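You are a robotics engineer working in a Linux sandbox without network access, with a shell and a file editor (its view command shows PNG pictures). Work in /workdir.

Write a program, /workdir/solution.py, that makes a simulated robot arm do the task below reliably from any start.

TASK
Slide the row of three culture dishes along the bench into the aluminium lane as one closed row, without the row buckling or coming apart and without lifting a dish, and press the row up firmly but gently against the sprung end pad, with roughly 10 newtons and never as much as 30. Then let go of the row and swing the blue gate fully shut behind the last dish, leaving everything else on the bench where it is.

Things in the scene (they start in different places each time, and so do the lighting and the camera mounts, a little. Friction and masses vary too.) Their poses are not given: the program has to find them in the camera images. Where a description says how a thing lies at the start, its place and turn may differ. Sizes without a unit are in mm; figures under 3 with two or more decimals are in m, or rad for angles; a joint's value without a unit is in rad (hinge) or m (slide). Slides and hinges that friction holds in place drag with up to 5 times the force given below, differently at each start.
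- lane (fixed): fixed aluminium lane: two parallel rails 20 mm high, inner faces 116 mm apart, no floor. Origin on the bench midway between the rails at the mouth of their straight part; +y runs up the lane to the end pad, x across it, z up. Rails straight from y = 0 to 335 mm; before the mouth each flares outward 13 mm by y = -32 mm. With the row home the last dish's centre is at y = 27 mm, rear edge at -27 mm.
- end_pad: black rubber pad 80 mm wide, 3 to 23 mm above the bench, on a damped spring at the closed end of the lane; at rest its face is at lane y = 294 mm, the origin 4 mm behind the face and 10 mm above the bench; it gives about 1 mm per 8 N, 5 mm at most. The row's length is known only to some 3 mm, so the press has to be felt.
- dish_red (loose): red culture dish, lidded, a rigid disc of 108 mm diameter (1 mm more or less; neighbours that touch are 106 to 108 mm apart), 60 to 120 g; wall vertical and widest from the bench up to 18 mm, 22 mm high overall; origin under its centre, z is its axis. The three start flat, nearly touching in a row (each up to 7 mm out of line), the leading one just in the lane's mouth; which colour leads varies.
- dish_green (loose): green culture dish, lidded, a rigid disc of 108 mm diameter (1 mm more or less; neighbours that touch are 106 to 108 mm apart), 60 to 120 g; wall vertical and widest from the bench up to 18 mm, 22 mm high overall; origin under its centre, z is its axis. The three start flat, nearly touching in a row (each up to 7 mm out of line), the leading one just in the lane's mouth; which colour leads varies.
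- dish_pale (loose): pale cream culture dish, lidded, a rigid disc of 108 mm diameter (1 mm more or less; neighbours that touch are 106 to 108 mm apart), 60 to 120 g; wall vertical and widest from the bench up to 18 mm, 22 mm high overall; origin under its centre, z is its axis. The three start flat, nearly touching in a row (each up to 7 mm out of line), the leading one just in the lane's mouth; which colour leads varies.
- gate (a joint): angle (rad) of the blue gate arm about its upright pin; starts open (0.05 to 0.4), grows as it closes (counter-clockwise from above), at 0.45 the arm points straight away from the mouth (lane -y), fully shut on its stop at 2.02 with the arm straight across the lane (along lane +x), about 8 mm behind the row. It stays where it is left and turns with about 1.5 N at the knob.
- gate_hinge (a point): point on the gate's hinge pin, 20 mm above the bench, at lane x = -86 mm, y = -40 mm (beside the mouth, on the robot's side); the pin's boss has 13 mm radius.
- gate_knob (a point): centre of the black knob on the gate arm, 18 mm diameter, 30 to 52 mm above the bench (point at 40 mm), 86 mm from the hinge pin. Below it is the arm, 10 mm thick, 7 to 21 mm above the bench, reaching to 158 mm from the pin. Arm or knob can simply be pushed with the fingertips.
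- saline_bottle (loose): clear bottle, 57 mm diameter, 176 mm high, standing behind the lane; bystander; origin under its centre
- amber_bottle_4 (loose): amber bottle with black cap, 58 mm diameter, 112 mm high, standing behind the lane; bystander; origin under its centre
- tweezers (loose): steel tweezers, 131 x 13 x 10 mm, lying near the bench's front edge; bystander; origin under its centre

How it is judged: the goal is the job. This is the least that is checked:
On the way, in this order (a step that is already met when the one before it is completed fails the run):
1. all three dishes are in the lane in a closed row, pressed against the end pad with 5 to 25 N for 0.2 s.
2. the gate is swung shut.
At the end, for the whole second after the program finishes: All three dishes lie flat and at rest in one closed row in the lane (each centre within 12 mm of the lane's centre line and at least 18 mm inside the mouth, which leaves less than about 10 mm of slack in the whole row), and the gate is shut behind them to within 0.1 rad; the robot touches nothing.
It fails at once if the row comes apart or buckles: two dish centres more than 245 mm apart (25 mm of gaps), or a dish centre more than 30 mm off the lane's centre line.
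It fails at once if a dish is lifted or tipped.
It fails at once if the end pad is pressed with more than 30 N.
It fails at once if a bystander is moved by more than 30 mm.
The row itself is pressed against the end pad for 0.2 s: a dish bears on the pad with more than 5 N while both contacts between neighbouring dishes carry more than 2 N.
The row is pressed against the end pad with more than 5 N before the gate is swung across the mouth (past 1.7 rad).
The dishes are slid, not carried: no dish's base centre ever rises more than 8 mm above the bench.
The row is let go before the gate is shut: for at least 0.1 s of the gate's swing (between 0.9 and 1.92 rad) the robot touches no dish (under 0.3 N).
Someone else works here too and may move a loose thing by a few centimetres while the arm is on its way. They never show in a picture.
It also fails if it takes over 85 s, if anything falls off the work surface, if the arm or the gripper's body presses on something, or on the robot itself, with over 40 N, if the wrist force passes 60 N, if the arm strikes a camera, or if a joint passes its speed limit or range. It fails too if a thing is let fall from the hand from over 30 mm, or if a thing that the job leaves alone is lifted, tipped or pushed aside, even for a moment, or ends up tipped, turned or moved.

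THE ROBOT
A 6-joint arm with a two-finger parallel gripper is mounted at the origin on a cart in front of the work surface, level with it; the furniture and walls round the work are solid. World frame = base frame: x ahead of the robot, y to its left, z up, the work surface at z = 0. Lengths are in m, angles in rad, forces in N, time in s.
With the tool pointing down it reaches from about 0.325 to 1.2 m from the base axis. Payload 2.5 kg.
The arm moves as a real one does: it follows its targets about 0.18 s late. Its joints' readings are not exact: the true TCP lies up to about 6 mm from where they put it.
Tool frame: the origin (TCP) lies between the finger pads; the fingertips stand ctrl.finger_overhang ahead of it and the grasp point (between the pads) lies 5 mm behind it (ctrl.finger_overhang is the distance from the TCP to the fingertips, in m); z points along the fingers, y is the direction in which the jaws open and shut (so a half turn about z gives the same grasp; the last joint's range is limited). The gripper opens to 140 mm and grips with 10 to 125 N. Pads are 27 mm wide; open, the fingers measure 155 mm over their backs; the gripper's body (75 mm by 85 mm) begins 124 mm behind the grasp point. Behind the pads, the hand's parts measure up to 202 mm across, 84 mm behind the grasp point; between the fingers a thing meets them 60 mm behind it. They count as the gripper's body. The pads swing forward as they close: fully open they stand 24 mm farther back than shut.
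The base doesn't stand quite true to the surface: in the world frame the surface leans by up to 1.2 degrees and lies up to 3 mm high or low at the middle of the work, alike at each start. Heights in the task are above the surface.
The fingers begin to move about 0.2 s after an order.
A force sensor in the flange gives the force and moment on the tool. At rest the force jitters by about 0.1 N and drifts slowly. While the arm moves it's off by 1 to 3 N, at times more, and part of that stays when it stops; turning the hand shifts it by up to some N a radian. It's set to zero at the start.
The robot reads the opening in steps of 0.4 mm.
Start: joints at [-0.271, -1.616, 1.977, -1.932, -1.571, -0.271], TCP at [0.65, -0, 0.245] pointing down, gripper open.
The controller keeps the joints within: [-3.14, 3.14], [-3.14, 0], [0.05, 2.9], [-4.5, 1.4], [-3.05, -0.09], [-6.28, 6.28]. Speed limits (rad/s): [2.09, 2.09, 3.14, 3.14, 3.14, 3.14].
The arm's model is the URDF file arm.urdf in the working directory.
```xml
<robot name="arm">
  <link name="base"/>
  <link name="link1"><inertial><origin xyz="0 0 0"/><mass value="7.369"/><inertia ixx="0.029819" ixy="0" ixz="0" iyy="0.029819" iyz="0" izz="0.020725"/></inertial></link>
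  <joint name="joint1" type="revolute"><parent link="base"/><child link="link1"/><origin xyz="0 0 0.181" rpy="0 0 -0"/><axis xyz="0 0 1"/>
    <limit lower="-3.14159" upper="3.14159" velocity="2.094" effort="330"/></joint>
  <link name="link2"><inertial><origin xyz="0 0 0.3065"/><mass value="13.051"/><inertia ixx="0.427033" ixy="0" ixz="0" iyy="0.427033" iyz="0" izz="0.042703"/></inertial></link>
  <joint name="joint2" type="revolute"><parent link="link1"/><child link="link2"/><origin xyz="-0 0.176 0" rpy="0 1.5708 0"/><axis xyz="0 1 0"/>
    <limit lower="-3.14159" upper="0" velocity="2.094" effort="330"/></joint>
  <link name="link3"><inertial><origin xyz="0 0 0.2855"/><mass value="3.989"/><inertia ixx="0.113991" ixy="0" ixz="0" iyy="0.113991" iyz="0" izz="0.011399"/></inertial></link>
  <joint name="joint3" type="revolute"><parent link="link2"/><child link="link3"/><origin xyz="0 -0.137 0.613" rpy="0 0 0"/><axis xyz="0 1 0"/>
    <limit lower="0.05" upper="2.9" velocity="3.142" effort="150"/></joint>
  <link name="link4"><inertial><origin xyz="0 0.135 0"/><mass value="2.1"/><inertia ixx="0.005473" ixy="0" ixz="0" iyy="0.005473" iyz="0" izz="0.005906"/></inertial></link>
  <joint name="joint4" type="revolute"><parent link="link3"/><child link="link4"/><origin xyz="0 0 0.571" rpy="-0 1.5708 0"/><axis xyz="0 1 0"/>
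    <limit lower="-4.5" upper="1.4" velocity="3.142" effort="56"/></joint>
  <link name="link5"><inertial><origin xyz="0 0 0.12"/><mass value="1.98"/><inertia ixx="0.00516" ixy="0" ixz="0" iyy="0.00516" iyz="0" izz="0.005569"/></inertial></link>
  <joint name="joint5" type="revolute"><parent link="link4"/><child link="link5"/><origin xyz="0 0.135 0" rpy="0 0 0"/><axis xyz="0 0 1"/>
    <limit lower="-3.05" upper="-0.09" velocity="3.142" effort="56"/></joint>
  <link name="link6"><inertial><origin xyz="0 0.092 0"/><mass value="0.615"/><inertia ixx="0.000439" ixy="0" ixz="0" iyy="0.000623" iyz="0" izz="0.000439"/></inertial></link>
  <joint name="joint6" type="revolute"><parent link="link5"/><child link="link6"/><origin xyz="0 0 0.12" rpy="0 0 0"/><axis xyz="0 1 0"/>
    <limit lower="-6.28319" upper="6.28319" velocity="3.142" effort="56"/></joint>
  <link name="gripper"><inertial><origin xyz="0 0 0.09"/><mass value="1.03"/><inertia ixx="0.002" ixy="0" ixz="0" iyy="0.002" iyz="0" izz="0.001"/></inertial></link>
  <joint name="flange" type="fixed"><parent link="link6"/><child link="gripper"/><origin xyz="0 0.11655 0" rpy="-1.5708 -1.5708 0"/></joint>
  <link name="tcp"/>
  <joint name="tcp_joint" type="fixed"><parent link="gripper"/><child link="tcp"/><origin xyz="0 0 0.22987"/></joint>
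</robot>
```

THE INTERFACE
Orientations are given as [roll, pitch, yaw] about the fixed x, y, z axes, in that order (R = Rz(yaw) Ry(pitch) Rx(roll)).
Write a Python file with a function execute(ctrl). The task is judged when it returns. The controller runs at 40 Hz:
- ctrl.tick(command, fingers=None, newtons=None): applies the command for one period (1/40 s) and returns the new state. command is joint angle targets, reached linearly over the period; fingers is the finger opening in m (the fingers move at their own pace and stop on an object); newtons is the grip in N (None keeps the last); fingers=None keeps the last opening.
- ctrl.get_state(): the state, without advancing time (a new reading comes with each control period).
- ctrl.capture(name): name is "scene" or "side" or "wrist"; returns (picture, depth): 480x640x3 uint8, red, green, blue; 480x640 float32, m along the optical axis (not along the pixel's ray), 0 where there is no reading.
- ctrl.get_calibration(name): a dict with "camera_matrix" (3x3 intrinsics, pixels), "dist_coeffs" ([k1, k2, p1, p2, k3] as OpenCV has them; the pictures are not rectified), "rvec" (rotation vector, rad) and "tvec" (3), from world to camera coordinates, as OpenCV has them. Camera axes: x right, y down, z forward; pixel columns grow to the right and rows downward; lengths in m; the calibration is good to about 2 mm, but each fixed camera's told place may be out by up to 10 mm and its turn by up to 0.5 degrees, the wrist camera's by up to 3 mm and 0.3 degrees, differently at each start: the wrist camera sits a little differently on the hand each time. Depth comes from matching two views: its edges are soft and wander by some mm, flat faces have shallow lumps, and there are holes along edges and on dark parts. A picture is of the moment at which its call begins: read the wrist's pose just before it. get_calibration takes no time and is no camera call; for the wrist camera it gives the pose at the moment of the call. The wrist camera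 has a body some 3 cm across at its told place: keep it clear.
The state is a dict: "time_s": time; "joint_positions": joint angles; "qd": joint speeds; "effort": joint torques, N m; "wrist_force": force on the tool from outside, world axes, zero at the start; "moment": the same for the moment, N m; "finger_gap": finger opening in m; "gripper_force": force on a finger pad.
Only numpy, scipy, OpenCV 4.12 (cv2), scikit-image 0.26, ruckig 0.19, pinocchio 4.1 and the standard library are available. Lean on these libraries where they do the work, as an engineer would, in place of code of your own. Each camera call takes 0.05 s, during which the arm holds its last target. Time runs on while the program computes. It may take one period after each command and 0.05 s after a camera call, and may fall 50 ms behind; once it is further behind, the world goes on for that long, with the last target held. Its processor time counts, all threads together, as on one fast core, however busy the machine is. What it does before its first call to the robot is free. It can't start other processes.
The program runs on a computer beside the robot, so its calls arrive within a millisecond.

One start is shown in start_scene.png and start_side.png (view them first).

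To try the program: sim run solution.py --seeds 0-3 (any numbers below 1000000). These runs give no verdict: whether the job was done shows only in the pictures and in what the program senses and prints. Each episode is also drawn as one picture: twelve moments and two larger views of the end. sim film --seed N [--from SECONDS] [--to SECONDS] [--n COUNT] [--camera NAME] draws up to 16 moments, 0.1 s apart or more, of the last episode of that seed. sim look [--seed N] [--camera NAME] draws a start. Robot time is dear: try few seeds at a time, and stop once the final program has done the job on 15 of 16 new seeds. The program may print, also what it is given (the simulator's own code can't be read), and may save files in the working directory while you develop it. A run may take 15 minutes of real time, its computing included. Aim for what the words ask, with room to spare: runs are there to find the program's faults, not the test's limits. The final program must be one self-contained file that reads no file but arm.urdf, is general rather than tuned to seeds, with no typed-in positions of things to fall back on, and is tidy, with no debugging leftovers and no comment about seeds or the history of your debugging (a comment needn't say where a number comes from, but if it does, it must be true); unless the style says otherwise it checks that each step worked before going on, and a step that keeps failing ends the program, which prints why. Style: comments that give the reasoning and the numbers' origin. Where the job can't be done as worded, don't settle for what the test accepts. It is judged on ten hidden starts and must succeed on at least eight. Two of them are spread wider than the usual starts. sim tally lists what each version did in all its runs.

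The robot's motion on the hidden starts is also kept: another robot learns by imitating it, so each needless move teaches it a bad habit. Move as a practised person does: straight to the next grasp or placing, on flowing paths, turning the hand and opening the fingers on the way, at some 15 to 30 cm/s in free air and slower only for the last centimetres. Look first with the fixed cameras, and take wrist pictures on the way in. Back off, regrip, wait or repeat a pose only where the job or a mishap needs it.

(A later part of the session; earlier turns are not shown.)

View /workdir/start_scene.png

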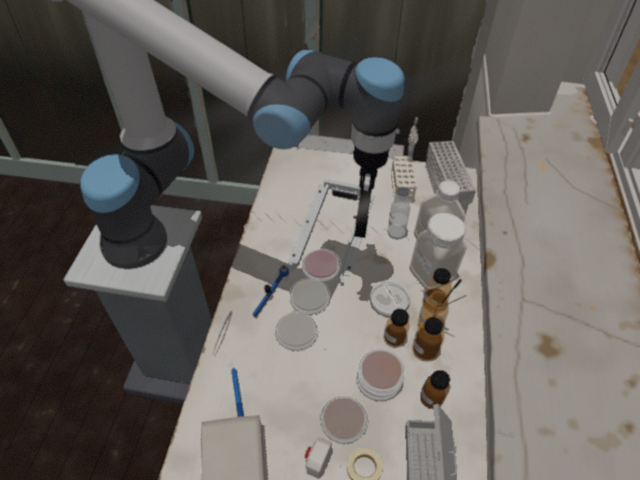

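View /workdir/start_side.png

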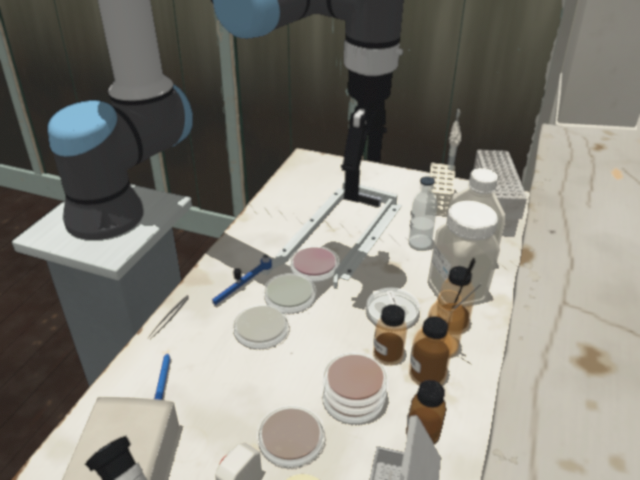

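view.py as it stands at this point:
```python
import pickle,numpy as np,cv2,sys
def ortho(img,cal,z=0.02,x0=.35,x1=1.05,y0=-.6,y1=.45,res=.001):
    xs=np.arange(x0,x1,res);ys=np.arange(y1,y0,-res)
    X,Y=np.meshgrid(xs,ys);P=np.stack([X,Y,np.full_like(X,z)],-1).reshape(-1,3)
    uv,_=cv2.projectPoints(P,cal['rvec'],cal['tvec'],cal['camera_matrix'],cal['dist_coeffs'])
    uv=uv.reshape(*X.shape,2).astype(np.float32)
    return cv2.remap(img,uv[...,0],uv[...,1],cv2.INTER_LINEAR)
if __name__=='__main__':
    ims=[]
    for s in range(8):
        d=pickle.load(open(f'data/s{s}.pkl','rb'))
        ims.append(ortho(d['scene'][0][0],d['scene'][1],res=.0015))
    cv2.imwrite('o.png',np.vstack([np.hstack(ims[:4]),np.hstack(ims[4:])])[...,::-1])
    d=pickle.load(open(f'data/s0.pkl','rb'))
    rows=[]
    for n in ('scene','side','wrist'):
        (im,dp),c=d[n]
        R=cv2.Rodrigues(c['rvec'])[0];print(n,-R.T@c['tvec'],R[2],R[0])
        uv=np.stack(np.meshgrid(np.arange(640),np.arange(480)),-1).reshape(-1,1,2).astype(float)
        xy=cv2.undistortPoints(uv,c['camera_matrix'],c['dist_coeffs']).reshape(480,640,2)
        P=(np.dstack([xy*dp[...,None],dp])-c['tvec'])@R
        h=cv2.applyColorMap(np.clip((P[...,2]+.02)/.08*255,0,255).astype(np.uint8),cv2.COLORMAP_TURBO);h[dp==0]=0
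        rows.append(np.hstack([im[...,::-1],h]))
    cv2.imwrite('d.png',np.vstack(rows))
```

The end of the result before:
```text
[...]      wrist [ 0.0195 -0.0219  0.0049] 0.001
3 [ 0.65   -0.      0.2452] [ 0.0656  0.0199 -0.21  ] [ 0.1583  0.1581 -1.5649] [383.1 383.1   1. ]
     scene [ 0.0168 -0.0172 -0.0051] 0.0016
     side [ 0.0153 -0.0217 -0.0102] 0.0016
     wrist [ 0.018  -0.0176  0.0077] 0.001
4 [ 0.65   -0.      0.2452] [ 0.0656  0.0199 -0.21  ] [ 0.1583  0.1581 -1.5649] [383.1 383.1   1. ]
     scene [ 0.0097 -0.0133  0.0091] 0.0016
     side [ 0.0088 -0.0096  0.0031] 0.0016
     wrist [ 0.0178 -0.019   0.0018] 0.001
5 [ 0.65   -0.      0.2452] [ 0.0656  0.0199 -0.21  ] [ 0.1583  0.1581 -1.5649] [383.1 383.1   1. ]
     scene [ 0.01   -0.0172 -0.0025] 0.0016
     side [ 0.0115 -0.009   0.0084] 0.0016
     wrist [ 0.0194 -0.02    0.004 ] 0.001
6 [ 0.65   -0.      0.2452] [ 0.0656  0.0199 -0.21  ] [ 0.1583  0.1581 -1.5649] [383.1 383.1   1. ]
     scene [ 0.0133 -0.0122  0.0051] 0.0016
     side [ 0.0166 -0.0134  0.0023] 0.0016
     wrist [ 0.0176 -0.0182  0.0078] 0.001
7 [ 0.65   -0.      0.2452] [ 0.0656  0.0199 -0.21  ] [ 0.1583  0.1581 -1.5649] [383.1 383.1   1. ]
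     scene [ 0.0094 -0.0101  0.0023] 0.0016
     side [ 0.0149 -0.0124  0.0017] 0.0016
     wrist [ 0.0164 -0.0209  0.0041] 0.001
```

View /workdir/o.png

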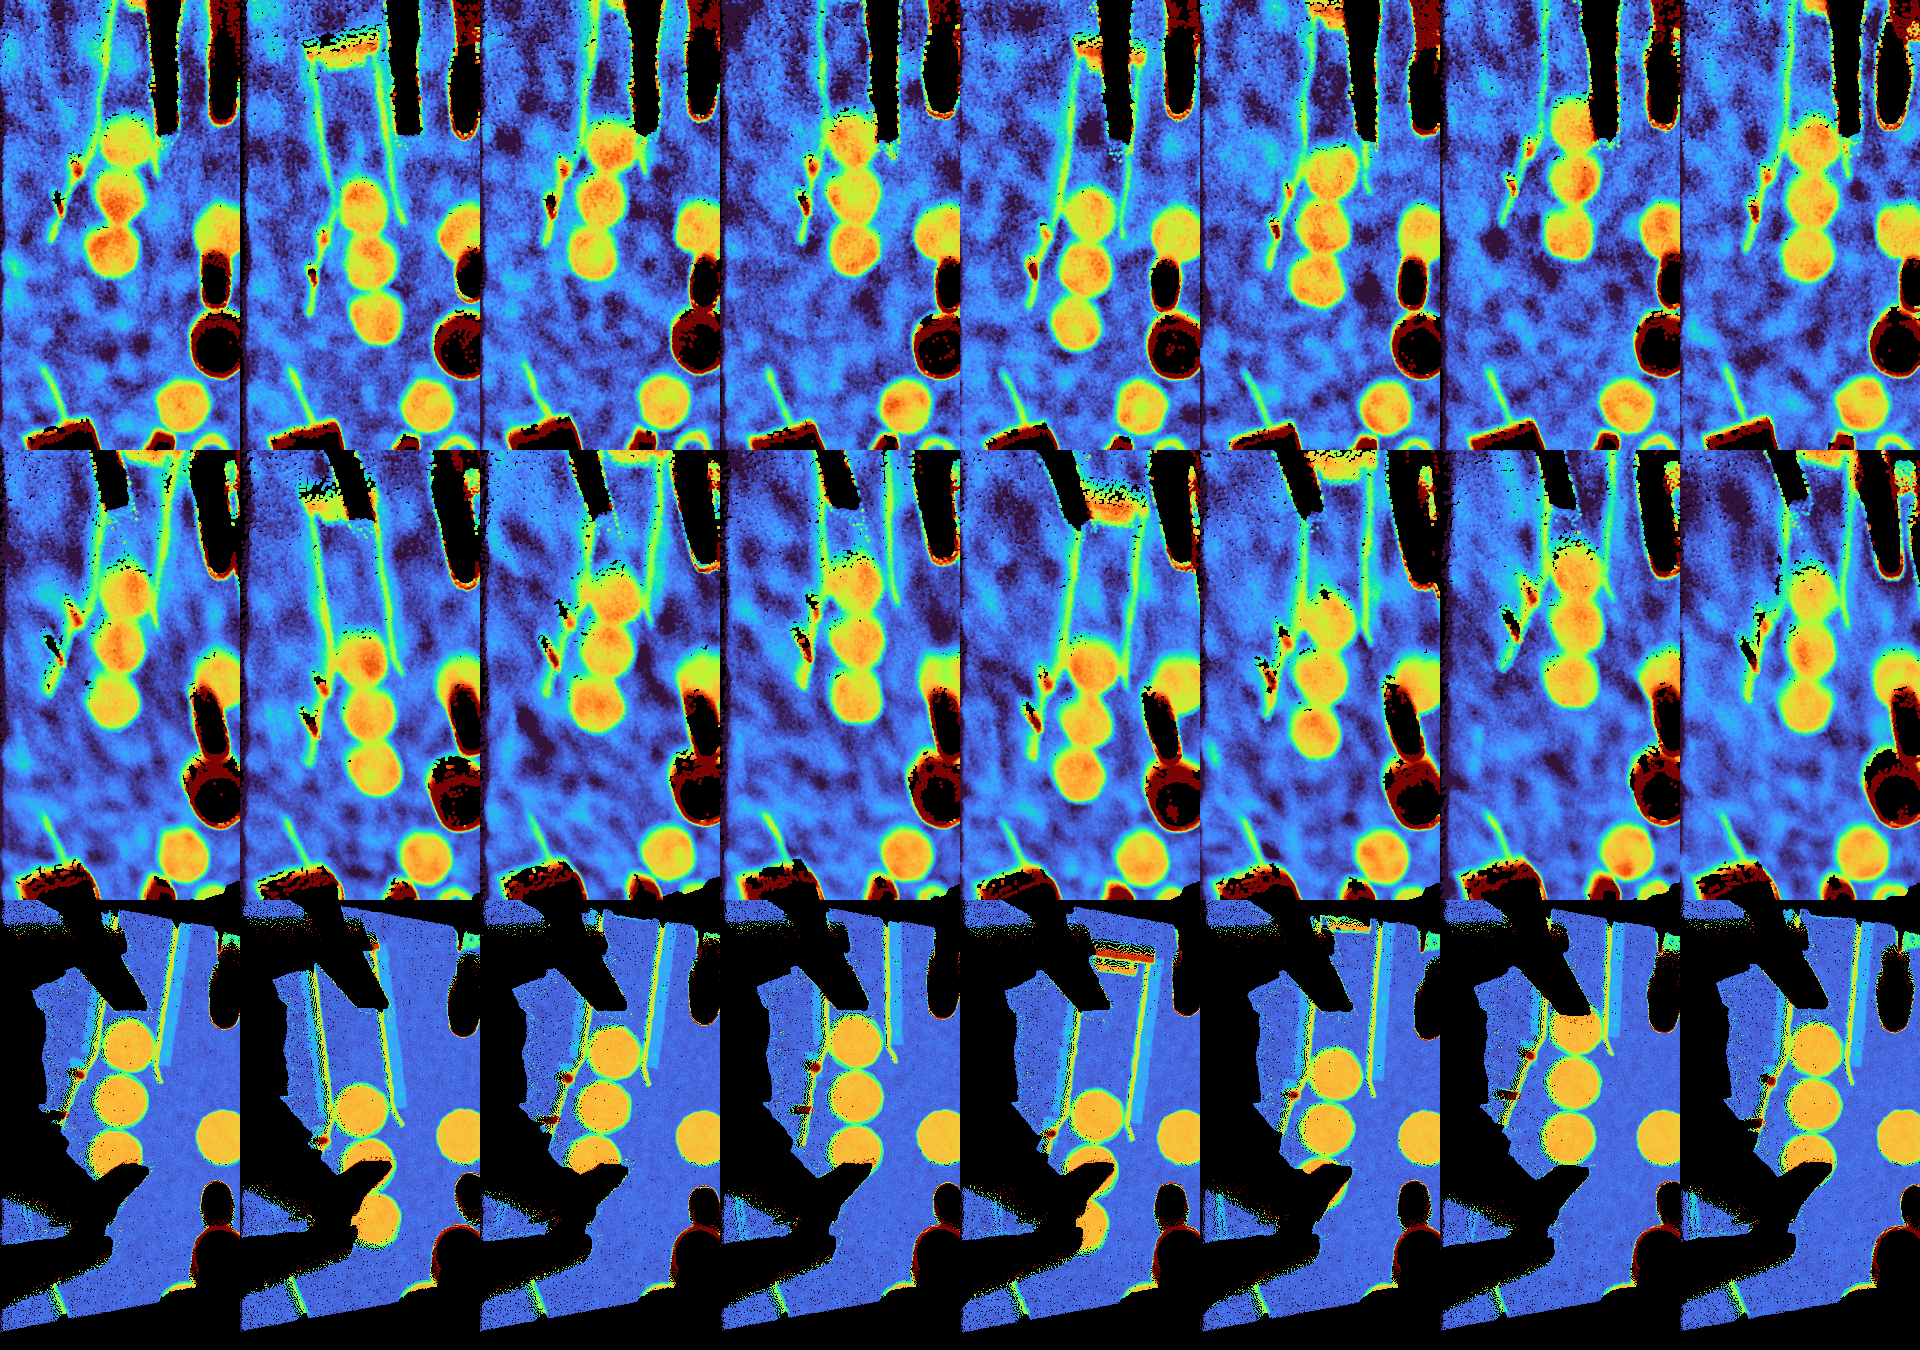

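```bash
cd /workdir; cat > v3.py <<'E'
import pickle,numpy as np,cv2
from view import ortho
def cloud(dp,c):
    R=cv2.Rodrigues(c['rvec'])[0]
    uv=np.stack(np.meshgrid(np.arange(640),np.arange(480)),-1).reshape(-1,1,2).astype(float)
    xy=cv2.undistortPoints(uv,c['camera_matrix'],c['dist_coeffs']).reshape(480,640,2)
    return (np.dstack([xy*dp[...,None],dp])-c['tvec'])@R
rows=[]
for s in (3,4):
    d=pickle.load(open(f'data/s{s}.pkl','rb'))
    (im,dp),c=d['wrist'];PP=cloud(dp,c);P=PP[dp>0]
    Q=P[(abs(P[:,2])<.05)]
    A=np.c_[Q[:,0]-.6,Q[:,1],np.ones(len(Q))];w=np.array([0,0,np.median(Q[:,2])])
    for t in (.012,.008,.005,.004,.003):
        k=abs(A@w-Q[:,2])<t;w=np.linalg.lstsq(A[k],Q[k,2],rcond=None)[0]
    h=PP[...,2]-(PP[...,0]-.6)*w[0]-PP[...,1]*w[1]-w[2]
    H=cv2.applyColorMap(np.clip((h+.002)/.032*255,0,255).astype(np.uint8),cv2.COLORMAP_TURBO);H[dp==0]=0
    sl=np.s_[200:430,130:450] if s==3 else np.s_[200:430,30:350]
    rows.append(cv2.resize(np.hstack([im[sl][...,::-1],H[sl]]),None,fx=3,fy=3,interpolation=cv2.INTER_NEAREST))
    np.set_printoptions(linewidth=200,suppress=True)
    col=290 if s==3 else 200
    print(np.c_[PP[195:350,col,0]*1000,h[195:350,col]*1000].round(1).T)
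cv2.imwrite('o.png',np.vstack(rows))
E
python v3.py
```

View /workdir/o.png

```text
[[681.5 680.2 678.9 677.9 676.7 675.6 674.3 673.2 672.2 671.  669.7 668.5 667.3 666.2 665.1 663.8 662.6 661.8 660.2 659.2 657.9 656.9 655.7 654.2 653.1 651.9 650.7 649.7 648.6 647.4 646.2 644.9
  643.6 642.4 641.4 640.2 715.6 637.6 636.3 635.4 634.1 633.  631.6 630.4 629.3 628.4 627.9 627.8 627.1 625.8 624.3 623.5 623.1 622.4 621.3 620.5 619.5 618.4 617.4 615.8 614.8 613.4 612.4 611.4
  610.  608.8 607.7 606.5 605.  603.7 602.9 601.3 600.4 599.3 598.2 597.1 595.6 715.6 593.3 592.  591.1 589.7 588.4 587.1 585.8 585.  583.7 582.3 581.3 579.7 578.7 577.4 576.2 575.4 573.8 572.7
  715.6 569.9 568.8 567.7 566.1 565.4 563.7 563.  561.5 560.3 559.3 558.  556.4 555.4 554.2 552.6 551.8 550.  715.6 547.5 546.2 545.6 543.8 543.1 541.5 540.4 539.7 538.3 536.8 535.3 534.2 532.9
  531.7 530.4 528.8 527.  525.1 522.1 519.5 515.7 512.2 510.2 508.3 507.3 505.1 503.9 503.2 501.8 500.7 498.2 498.  496.4 494.2 493.2 492.2 490.4 488.7 487.7 486.9]
 [  2.2   0.3  -0.7   0.3   0.3   1.3  -0.2   0.6   2.3   1.    0.    0.2  -0.    0.2   0.5  -0.1  -0.7   2.5  -0.4   0.5  -0.2   0.8   0.7  -1.1  -0.7  -1.   -0.9   0.4   1.2   0.9   0.9   0.3
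   -0.5  -0.    1.    0.8 445.2  -0.2  -0.8   0.8   0.4   1.1  -0.2   0.1   0.5   2.1   5.7  11.4  13.6  13.   11.6  13.7  17.   19.4  19.7  21.4  22.1  22.5  23.2  21.4  22.1  21.1  21.7  22.5
   21.7  21.6  21.9  22.1  20.9  20.3  21.9  20.3  21.4  21.9  22.2  22.6  21.5 445.2  21.9  21.3  22.5  21.8  21.7  21.3  20.8  22.2  22.   21.4  22.2  21.   21.6  21.2  21.5  22.7  21.5  21.9
  445.2  20.9  21.3  21.7  20.8  22.2  20.9  22.5  21.8  21.8  22.4  22.3  21.4  22.   22.   21.3  22.4  21.1 445.2  21.1  21.   22.6  21.2  22.6  21.8  22.3  23.6  23.2  22.8  22.2  22.6  22.5
   22.6  22.5  21.9  20.8  19.4  15.6  12.8   7.3   2.5   1.3   0.1   0.8  -1.1  -0.7   0.7   0.7   1.3  -1.2   1.2   0.9  -0.8  -0.    0.7  -0.   -0.7  -0.    1.1]]
[[681.1 680.  678.9 677.6 676.5 675.5 674.3 673.2 671.9 670.7 669.2 668.1 667.  665.6 664.7 663.3 662.3 661.3 660.6 659.8 659.2 658.3 657.2 656.  655.  653.5 651.7 649.2 647.4 646.1 644.8 643.9
  642.3 641.  639.9 638.8 637.4 636.3 635.2 633.7 632.6 631.4 629.9 628.6 627.5 626.3 625.  623.7 622.6 621.  619.9 618.5 617.5 616.2 615.5 613.5 613.1 611.1 609.8 608.9 607.5 606.1 605.3 603.7
  602.3 601.  600.2 599.2 597.5 596.3 594.8 593.7 591.9 590.8 589.6 588.4 587.2 586.2 584.7 583.1 582.2 715.6 580.  578.6 576.8 575.2 574.6 573.  571.8 570.1 569.  567.6 566.6 565.1 563.8 562.3
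  561.8 559.9 558.6 557.3 555.4 554.4 553.7 552.1 550.2 549.4 548.1 546.4 544.7 543.8 542.9 541.6 539.5 539.  537.3 537.1 535.9 536.4 536.9 536.  535.6 535.3 534.3 533.4 532.2 530.5 527.5 524.7
  521.4 518.9 517.7 515.6 514.9 513.3 511.7 510.  509.3 508.  506.1 504.2 501.8 500.5 498.8 497.6 495.9 494.7 493.7 490.9 490.2 489.6 487.  485.9 485.  482.5 482.4]
 [  5.1   6.1   7.    5.1   5.7   8.1   6.7   8.    6.4   5.9   3.4   3.7   4.6   2.6   5.3   3.    4.5   6.   10.2  13.5  17.5  19.5  20.1  19.9  21.   18.6  13.9   5.3   1.1   0.5   0.3   1.9
   -0.4  -1.1  -0.3   0.5  -0.4   0.6   0.8  -0.3   0.1   0.4  -0.8  -1.5  -0.6  -0.7  -0.6  -0.8  -0.1  -2.   -1.1  -1.8  -0.7  -0.9   1.5  -2.    1.8  -1.1  -1.4   0.   -0.6  -1.3   0.7  -0.6
   -1.   -1.2   0.7   1.6   0.1   0.2  -0.4   0.1  -1.9  -1.2  -0.8  -0.4  -0.4   0.9  -0.1  -0.9   0.3 451.    1.5   1.2  -0.4  -1.3   1.   -0.1   0.3  -1.1  -0.4  -0.8   0.4  -0.2  -0.2  -0.7
    1.6  -0.1  -0.1   0.2  -1.6  -0.7   1.2   0.4  -1.4   0.3   0.4  -0.7  -1.6  -0.6   0.7   0.7  -1.3   1.   -0.1   2.9   3.2   7.8  12.3  13.3  15.5  17.9  18.6  19.7  19.9  19.   14.9  11.6
    7.2   4.6   4.9   3.2   4.7   4.2   3.7   3.    4.3   4.5   3.3   2.2   0.3   0.3  -0.2   0.1  -0.5  -0.1   0.7  -2.1  -0.8   0.9  -1.4  -0.8   0.1  -1.9   0.5]]
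```

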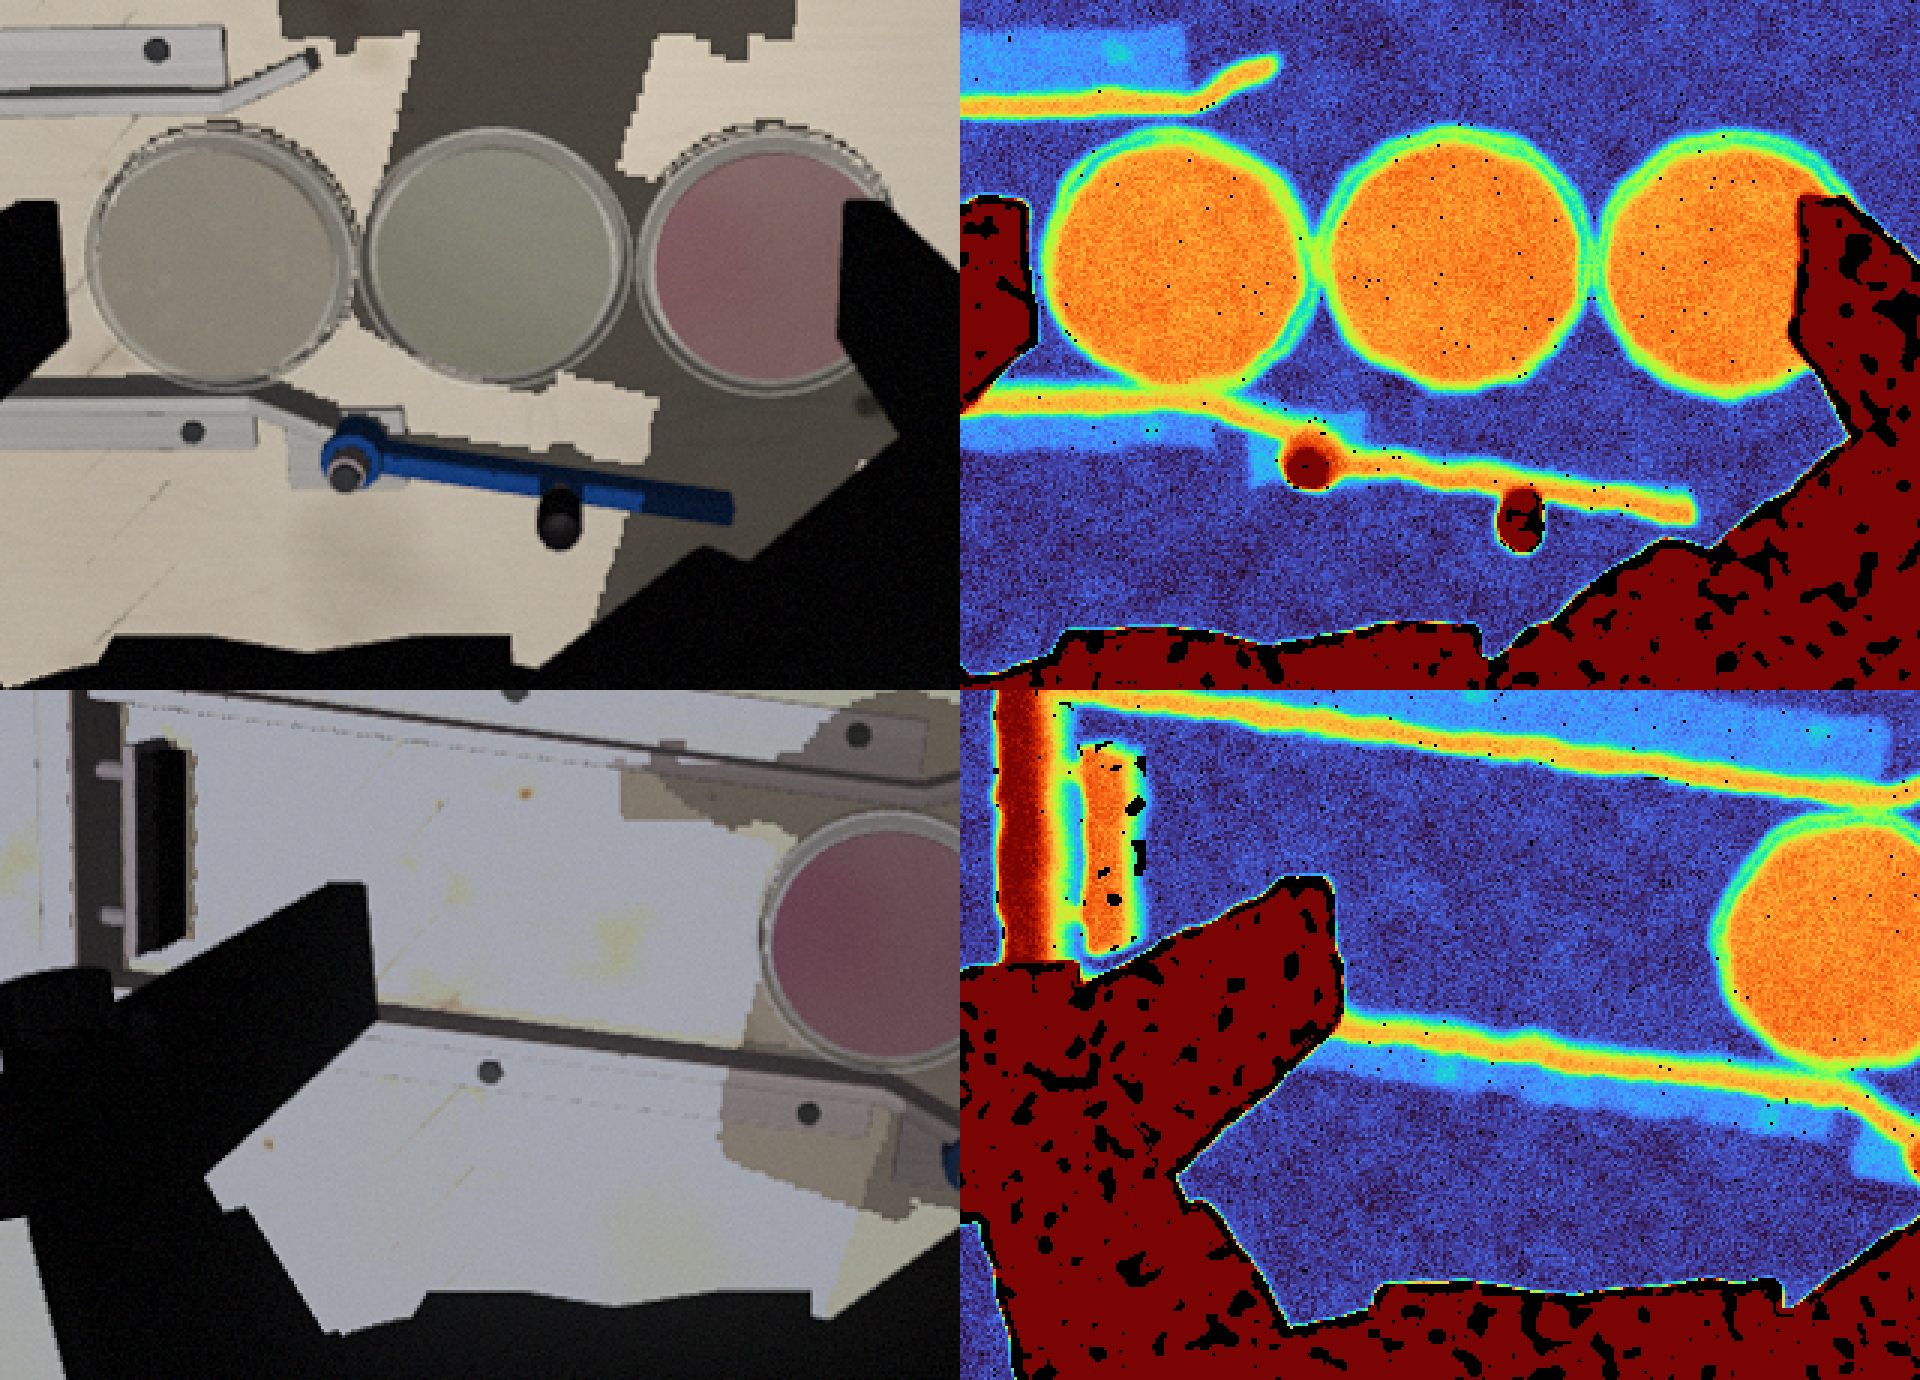

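```bash
cd /workdir; cat > probe2.py <<'E'
import numpy as np, pickle
def execute(ctrl):
    s=ctrl.get_state();q0=s['joint_positions'].copy();L=[];pics=[]
    def t(q,**k):
        s=ctrl.tick(q,**k);L.append((s['time_s'],q[0]-q0[0],s['joint_positions'][0]-q0[0],s['finger_gap'],ctrl.finger_overhang,*s['wrist_force']))
    q=q0.copy();t(q,fingers=.078)
    for i in range(20):
        q[0]-=.004;q[5]+=.04*min(1,i/5);t(q)
    pics.append((ctrl.get_calibration('wrist'),ctrl.capture('wrist')))
    for i in range(20):
        q[0]-=.004;q[5]+=.04*min(1,(19-i)/5);t(q)
    for i in range(16):t(q)
    for n in('wrist','side'):pics.append((ctrl.get_calibration(n),ctrl.capture(n)))
    for i in range(36):t(q,fingers=0)
    for n in('wrist','side'):pics.append((ctrl.get_calibration(n),ctrl.capture(n)))
    np.set_printoptions(suppress=True,linewidth=150,threshold=9999)
    pickle.dump((L,pics),open('data/id.pkl','wb'))
E
sim run probe2.py --seeds 0-0; python -c "
import pickle,numpy as np,cv2
L,p=pickle.load(open('data/id.pkl','rb'));L=np.array(L);np.set_printoptions(suppress=True,linewidth=150,threshold=9999)
print(np.c_[L,np.r_[0,np.diff(L[:,2])/np.diff(L[:,0])/-.16]].round(4))
z=lambda i:cv2.resize(p[i][1][0][20:260,200:520],None,fx=2,fy=2,interpolation=cv2.INTER_CUBIC)
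cv2.imwrite('o.png',np.vstack([np.hstack([p[i][1][0] for i in (0,1,3)]),np.hstack([z(2),z(4),z(4)*0])])[...,::-1])
"; python -c "import matplotlib"
```

View /workdir/o.png

```text
seed 0: ran (3.88 s)
  peaks (forces smoothed over 0.04 s; joint_speed as a share of its limit): {'wrist_N': 0.79, 'joint_speed': 0.5}
seed 0 drawn, picture: /workdir/pics/film_9_0.png
1 run
[[ 0.025   0.      0.      0.1401  0.014   0.0669 -0.1083  0.0358  0.    ]
 [ 0.05   -0.004   0.      0.1401  0.014  -0.1028 -0.0227  0.016  -0.0002]
 [ 0.075  -0.008  -0.0001  0.1401  0.014   0.018   0.4927 -0.2098  0.0352]
 [ 0.1    -0.012  -0.0005  0.1401  0.014  -0.11    0.6729  0.188   0.0928]
 [ 0.125  -0.016  -0.0014  0.1401  0.014  -0.0664  0.777   0.15    0.2109]
 [ 0.15   -0.02   -0.0027  0.1401  0.014  -0.0609  1.348   0.014   0.3448]
 [ 0.175  -0.024  -0.0046  0.1401  0.014  -0.16    1.7057  0.3452  0.464 ]
 [ 0.2    -0.028  -0.0069  0.1401  0.014  -0.7921  1.3284 -0.3808  0.57  ]
 [ 0.225  -0.032  -0.0095  0.1361  0.014   0.1616  0.9606 -0.7216  0.6608]
 [ 0.25   -0.036  -0.0125  0.1301  0.014   0.5326  0.5956 -0.5405  0.7389]
 [ 0.275  -0.04   -0.0156  0.1238  0.014   0.7001 -0.0824 -0.5762  0.7919]
 [ 0.3    -0.044  -0.019   0.1178  0.014   0.2173  0.4107 -0.0168  0.8397]
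 [ 0.325  -0.048  -0.0225  0.1114  0.014   0.9353  0.4414  0.1883  0.8793]
 [ 0.35   -0.052  -0.0261  0.1051  0.014   1.3158  1.7029  0.4272  0.9074]
 [ 0.375  -0.056  -0.0298  0.0991  0.014   0.737   0.8378  0.9376  0.9277]
 [ 0.4    -0.06   -0.0336  0.0927  0.014   1.093  -0.0213  0.338   0.9454]
 [ 0.425  -0.064  -0.0375  0.0864  0.014   1.1296 -0.3287  0.3712  0.9568]
 [ 0.45   -0.068  -0.0413  0.0804  0.014   2.4962 -0.3533  0.4525  0.9687]
 [ 0.475  -0.072  -0.0452  0.0784  0.014   2.9774 -0.8608 -0.7201  0.9759]
 [ 0.5    -0.076  -0.0492  0.078   0.014   2.5684 -0.7644  0.2236  0.9826]
 [ 0.525  -0.08   -0.0531  0.078   0.014   2.713  -0.7699 -1.2384  0.9842]
 [ 0.6    -0.084  -0.0646  0.078   0.014   2.8367 -2.5969 -0.0193  0.9545]
 [ 0.625  -0.088  -0.0677  0.078   0.014   2.9277 -1.7127 -0.4453  0.7943]
 [ 0.65   -0.092  -0.0707  0.078   0.014   3.5045 -0.9597  0.2268  0.7497]
 [ 0.675  -0.096  -0.0737  0.078   0.014   2.8954 -1.3452  0.1802  0.7437]
 [ 0.7    -0.1    -0.0768  0.078   0.014   3.184  -1.9663 -0.0588  0.7711]
 [ 0.725  -0.104  -0.08    0.078   0.014   3.6848 -2.7677 -0.3187  0.8012]
 [ 0.75   -0.108  -0.0834  0.078   0.014   3.4678 -2.7165  0.697   0.838 ]
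 [ 0.775  -0.112  -0.0868  0.078   0.014   3.3854 -2.3667  0.3725  0.8654]
 [ 0.8    -0.116  -0.0904  0.078   0.014   4.0334 -2.4725 -0.1981  0.8934]
 [ 0.825  -0.12   -0.0941  0.078   0.014   4.0113 -3.332   0.0282  0.9189]
 [ 0.85   -0.124  -0.0978  0.078   0.014   5.0896 -4.1624  0.0864  0.9351]
 [ 0.875  -0.128  -0.1016  0.078   0.014   4.8385 -3.4945 -0.4616  0.9478]
 [ 0.9    -0.132  -0.1054  0.078   0.014   4.6995 -4.2275 -0.2403  0.9609]
 [ 0.925  -0.136  -0.1093  0.078   0.014   5.1133 -4.4103 -0.9413  0.9686]
 [ 0.95   -0.14   -0.1132  0.078   0.014   4.7845 -5.3724 -0.4339  0.9778]
 [ 0.975  -0.144  -0.1171  0.078   0.014   4.617  -4.859  -0.4801  0.9817]
 [ 1.     -0.148  -0.1211  0.078   0.014   5.5264 -4.892  -0.833   0.9872]
 [ 1.025  -0.152  -0.1251  0.078   0.014   7.0044 -4.6201 -0.3479  0.9892]
 [ 1.05   -0.156  -0.129   0.078   0.014   5.2692 -5.6876 -0.1418  0.992 ]
 [ 1.075  -0.16   -0.133   0.078   0.014   5.0595 -5.2852 -0.0216  0.9953]
 [ 1.1    -0.16   -0.137   0.078   0.014   5.4877 -6.0771 -0.3919  0.9965]
 [ 1.125  -0.16   -0.1409  0.078   0.014   5.1957 -6.4882 -0.1951  0.9778]
 [ 1.15   -0.16   -0.1445  0.078   0.014   5.7283 -7.2918 -0.2762  0.9012]
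 [ 1.175  -0.16   -0.1476  0.078   0.014   5.4382 -8.1707 -0.2383  0.7803]
 [ 1.2    -0.16   -0.1502  0.078   0.014   5.9393 -6.8673 -0.564   0.6545]
 [ 1.225  -0.16   -0.1524  0.078   0.014   5.7014 -7.7321  0.0266  0.5295]
 [ 1.25   -0.16   -0.1541  0.078   0.014   5.1085 -7.6119 -0.2211  0.4273]
 [ 1.275  -0.16   -0.1554  0.078   0.014   5.2532 -7.6828  0.1787  0.3387]
 [ 1.3    -0.16   -0.1565  0.078   0.014   5.0004 -7.6289  0.0271  0.2639]
 [ 1.325  -0.16   -0.1573  0.078   0.014   5.0025 -7.3758 -0.1986  0.2042]
 [ 1.35   -0.16   -0.1579  0.078   0.014   5.3408 -7.5578 -0.1663  0.1576]
 [ 1.375  -0.16   -0.1584  0.078   0.014   5.4756 -7.1318 -0.288   0.123 ]
 [ 1.4    -0.16   -0.1588  0.078   0.014   5.4379 -6.7442 -0.4807  0.0922]
 [ 1.425  -0.16   -0.1591  0.078   0.014   5.3791 -6.7355 -0.4987  0.0708]
 [ 1.45   -0.16   -0.1593  0.078   0.014   5.2723 -7.1296 -0.0723  0.0575]
 [ 1.475  -0.16   -0.1595  0.078   0.014   5.2179 -7.1239 -0.4339  0.0409]
 [ 1.6    -0.16   -0.1599  0.078   0.014   5.2685 -6.6402 -0.5293  0.02  ]
 [ 1.625  -0.16   -0.1599  0.078   0.014   5.3148 -7.0928  0.2662  0.0079]
 [ 1.65   -0.16   -0.1599  0.078   0.014   5.4792 -6.585  -0.1034  0.0043]
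 [ 1.675  -0.16   -0.1599  0.078   0.014   5.235  -7.0311 -0.0699  0.0069]
 [ 1.7    -0.16   -0.16    0.078   0.014   5.6091 -7.1404 -0.3401  0.0024]
 [ 1.725  -0.16   -0.16    0.078   0.014   5.3069 -6.7831 -0.3666  0.0051]
 [ 1.75   -0.16   -0.16    0.078   0.014   6.0049 -6.8892 -0.5579 -0.0008]
 [ 1.775  -0.16   -0.16    0.078   0.014   5.4596 -6.518   0.1259  0.0012]
 [ 1.8    -0.16   -0.16    0.074   0.014   5.6451 -6.9891 -0.3579  0.0029]
 [ 1.825  -0.16   -0.16    0.0681  0.014   5.5663 -7.0252 -0.1472 -0.0009]
 [ 1.85   -0.16   -0.16    0.0621  0.014   5.787  -6.4046 -0.54    0.0007]
 [ 1.875  -0.16   -0.16    0.0557  0.014   5.1454 -6.8933 -0.2593  0.0036]
 [ 1.9    -0.16   -0.16    0.0494  0.014   5.6573 -6.6186 -0.3703 -0.0023]
 [ 1.925  -0.16   -0.16    0.043   0.014   5.9147 -6.8453 -0.4652  0.0016]
 [ 1.95   -0.16   -0.16    0.037   0.014   5.7635 -6.8359 -0.0739  0.0004]
 [ 1.975  -0.16   -0.16    0.0306  0.014   5.4671 -7.2482 -0.2742 -0.0023]
 [ 2.     -0.16   -0.16    0.0243  0.014   5.4666 -7.2683  0.0382  0.0017]
 [ 2.025  -0.16   -0.16    0.0183  0.014   5.2703 -6.6955 -0.2475  0.0008]
 [ 2.05   -0.16   -0.16    0.0119  0.014   5.4052 -7.2776 -0.5085 -0.0002]
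 [ 2.075  -0.16   -0.16    0.0056  0.014   5.7671 -6.974  -0.4193 -0.0008]
 [ 2.1    -0.16   -0.16    0.0012  0.014   5.5409 -7.0724 -0.2244  0.0015]
 [ 2.125  -0.16   -0.16    0.      0.014   5.3414 -7.0406 -0.3711 -0.0003]
 [ 2.15   -0.16   -0.16    0.      0.014   5.5125 -6.8665 -0.5654  0.001 ]
 [ 2.175  -0.16   -0.16    0.      0.014   5.3634 -7.0274 -0.2881 -0.0004]
 [ 2.2    -0.16   -0.16    0.      0.014   5.2831 -6.9225 -0.3433 -0.0025]
 [ 2.225  -0.16   -0.16    0.      0.014   5.344  -6.674  -0.1049  0.0012]
 [ 2.25   -0.16   -0.16    0.      0.014   5.2571 -6.7319 -0.4695  0.0016]
 [ 2.275  -0.16   -0.16    0.      0.014   5.421  -6.5343 -0.3393 -0.0008]
 [ 2.3    -0.16   -0.16    0.      0.014   5.3461 -6.8733 -0.38   -0.0012]
 [ 2.325  -0.16   -0.16    0.      0.014   5.5308 -7.2461 -0.4985 -0.0002]
 [ 2.35   -0.16   -0.16    0.      0.014   5.5357 -7.1903  0.1081  0.0012]
 [ 2.375  -0.16   -0.16    0.      0.014   5.469  -7.1084 -0.2515  0.0001]
 [ 2.4    -0.16   -0.16    0.      0.014   5.4955 -6.5964 -0.1491  0.0009]
 [ 2.425  -0.16   -0.16    0.      0.014   5.3613 -6.8175 -0.2525 -0.0019]
 [ 2.45   -0.16   -0.16    0.      0.014   5.3715 -6.7268 -0.4053  0.0006]
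 [ 2.475  -0.16   -0.16    0.      0.014   5.4834 -7.1284 -0.6942  0.0017]]
Traceback (most recent call last):
  File "<string>", line 1, in <module>
    import matplotlib
ModuleNotFoundError: No module named 'matplotlib'
```

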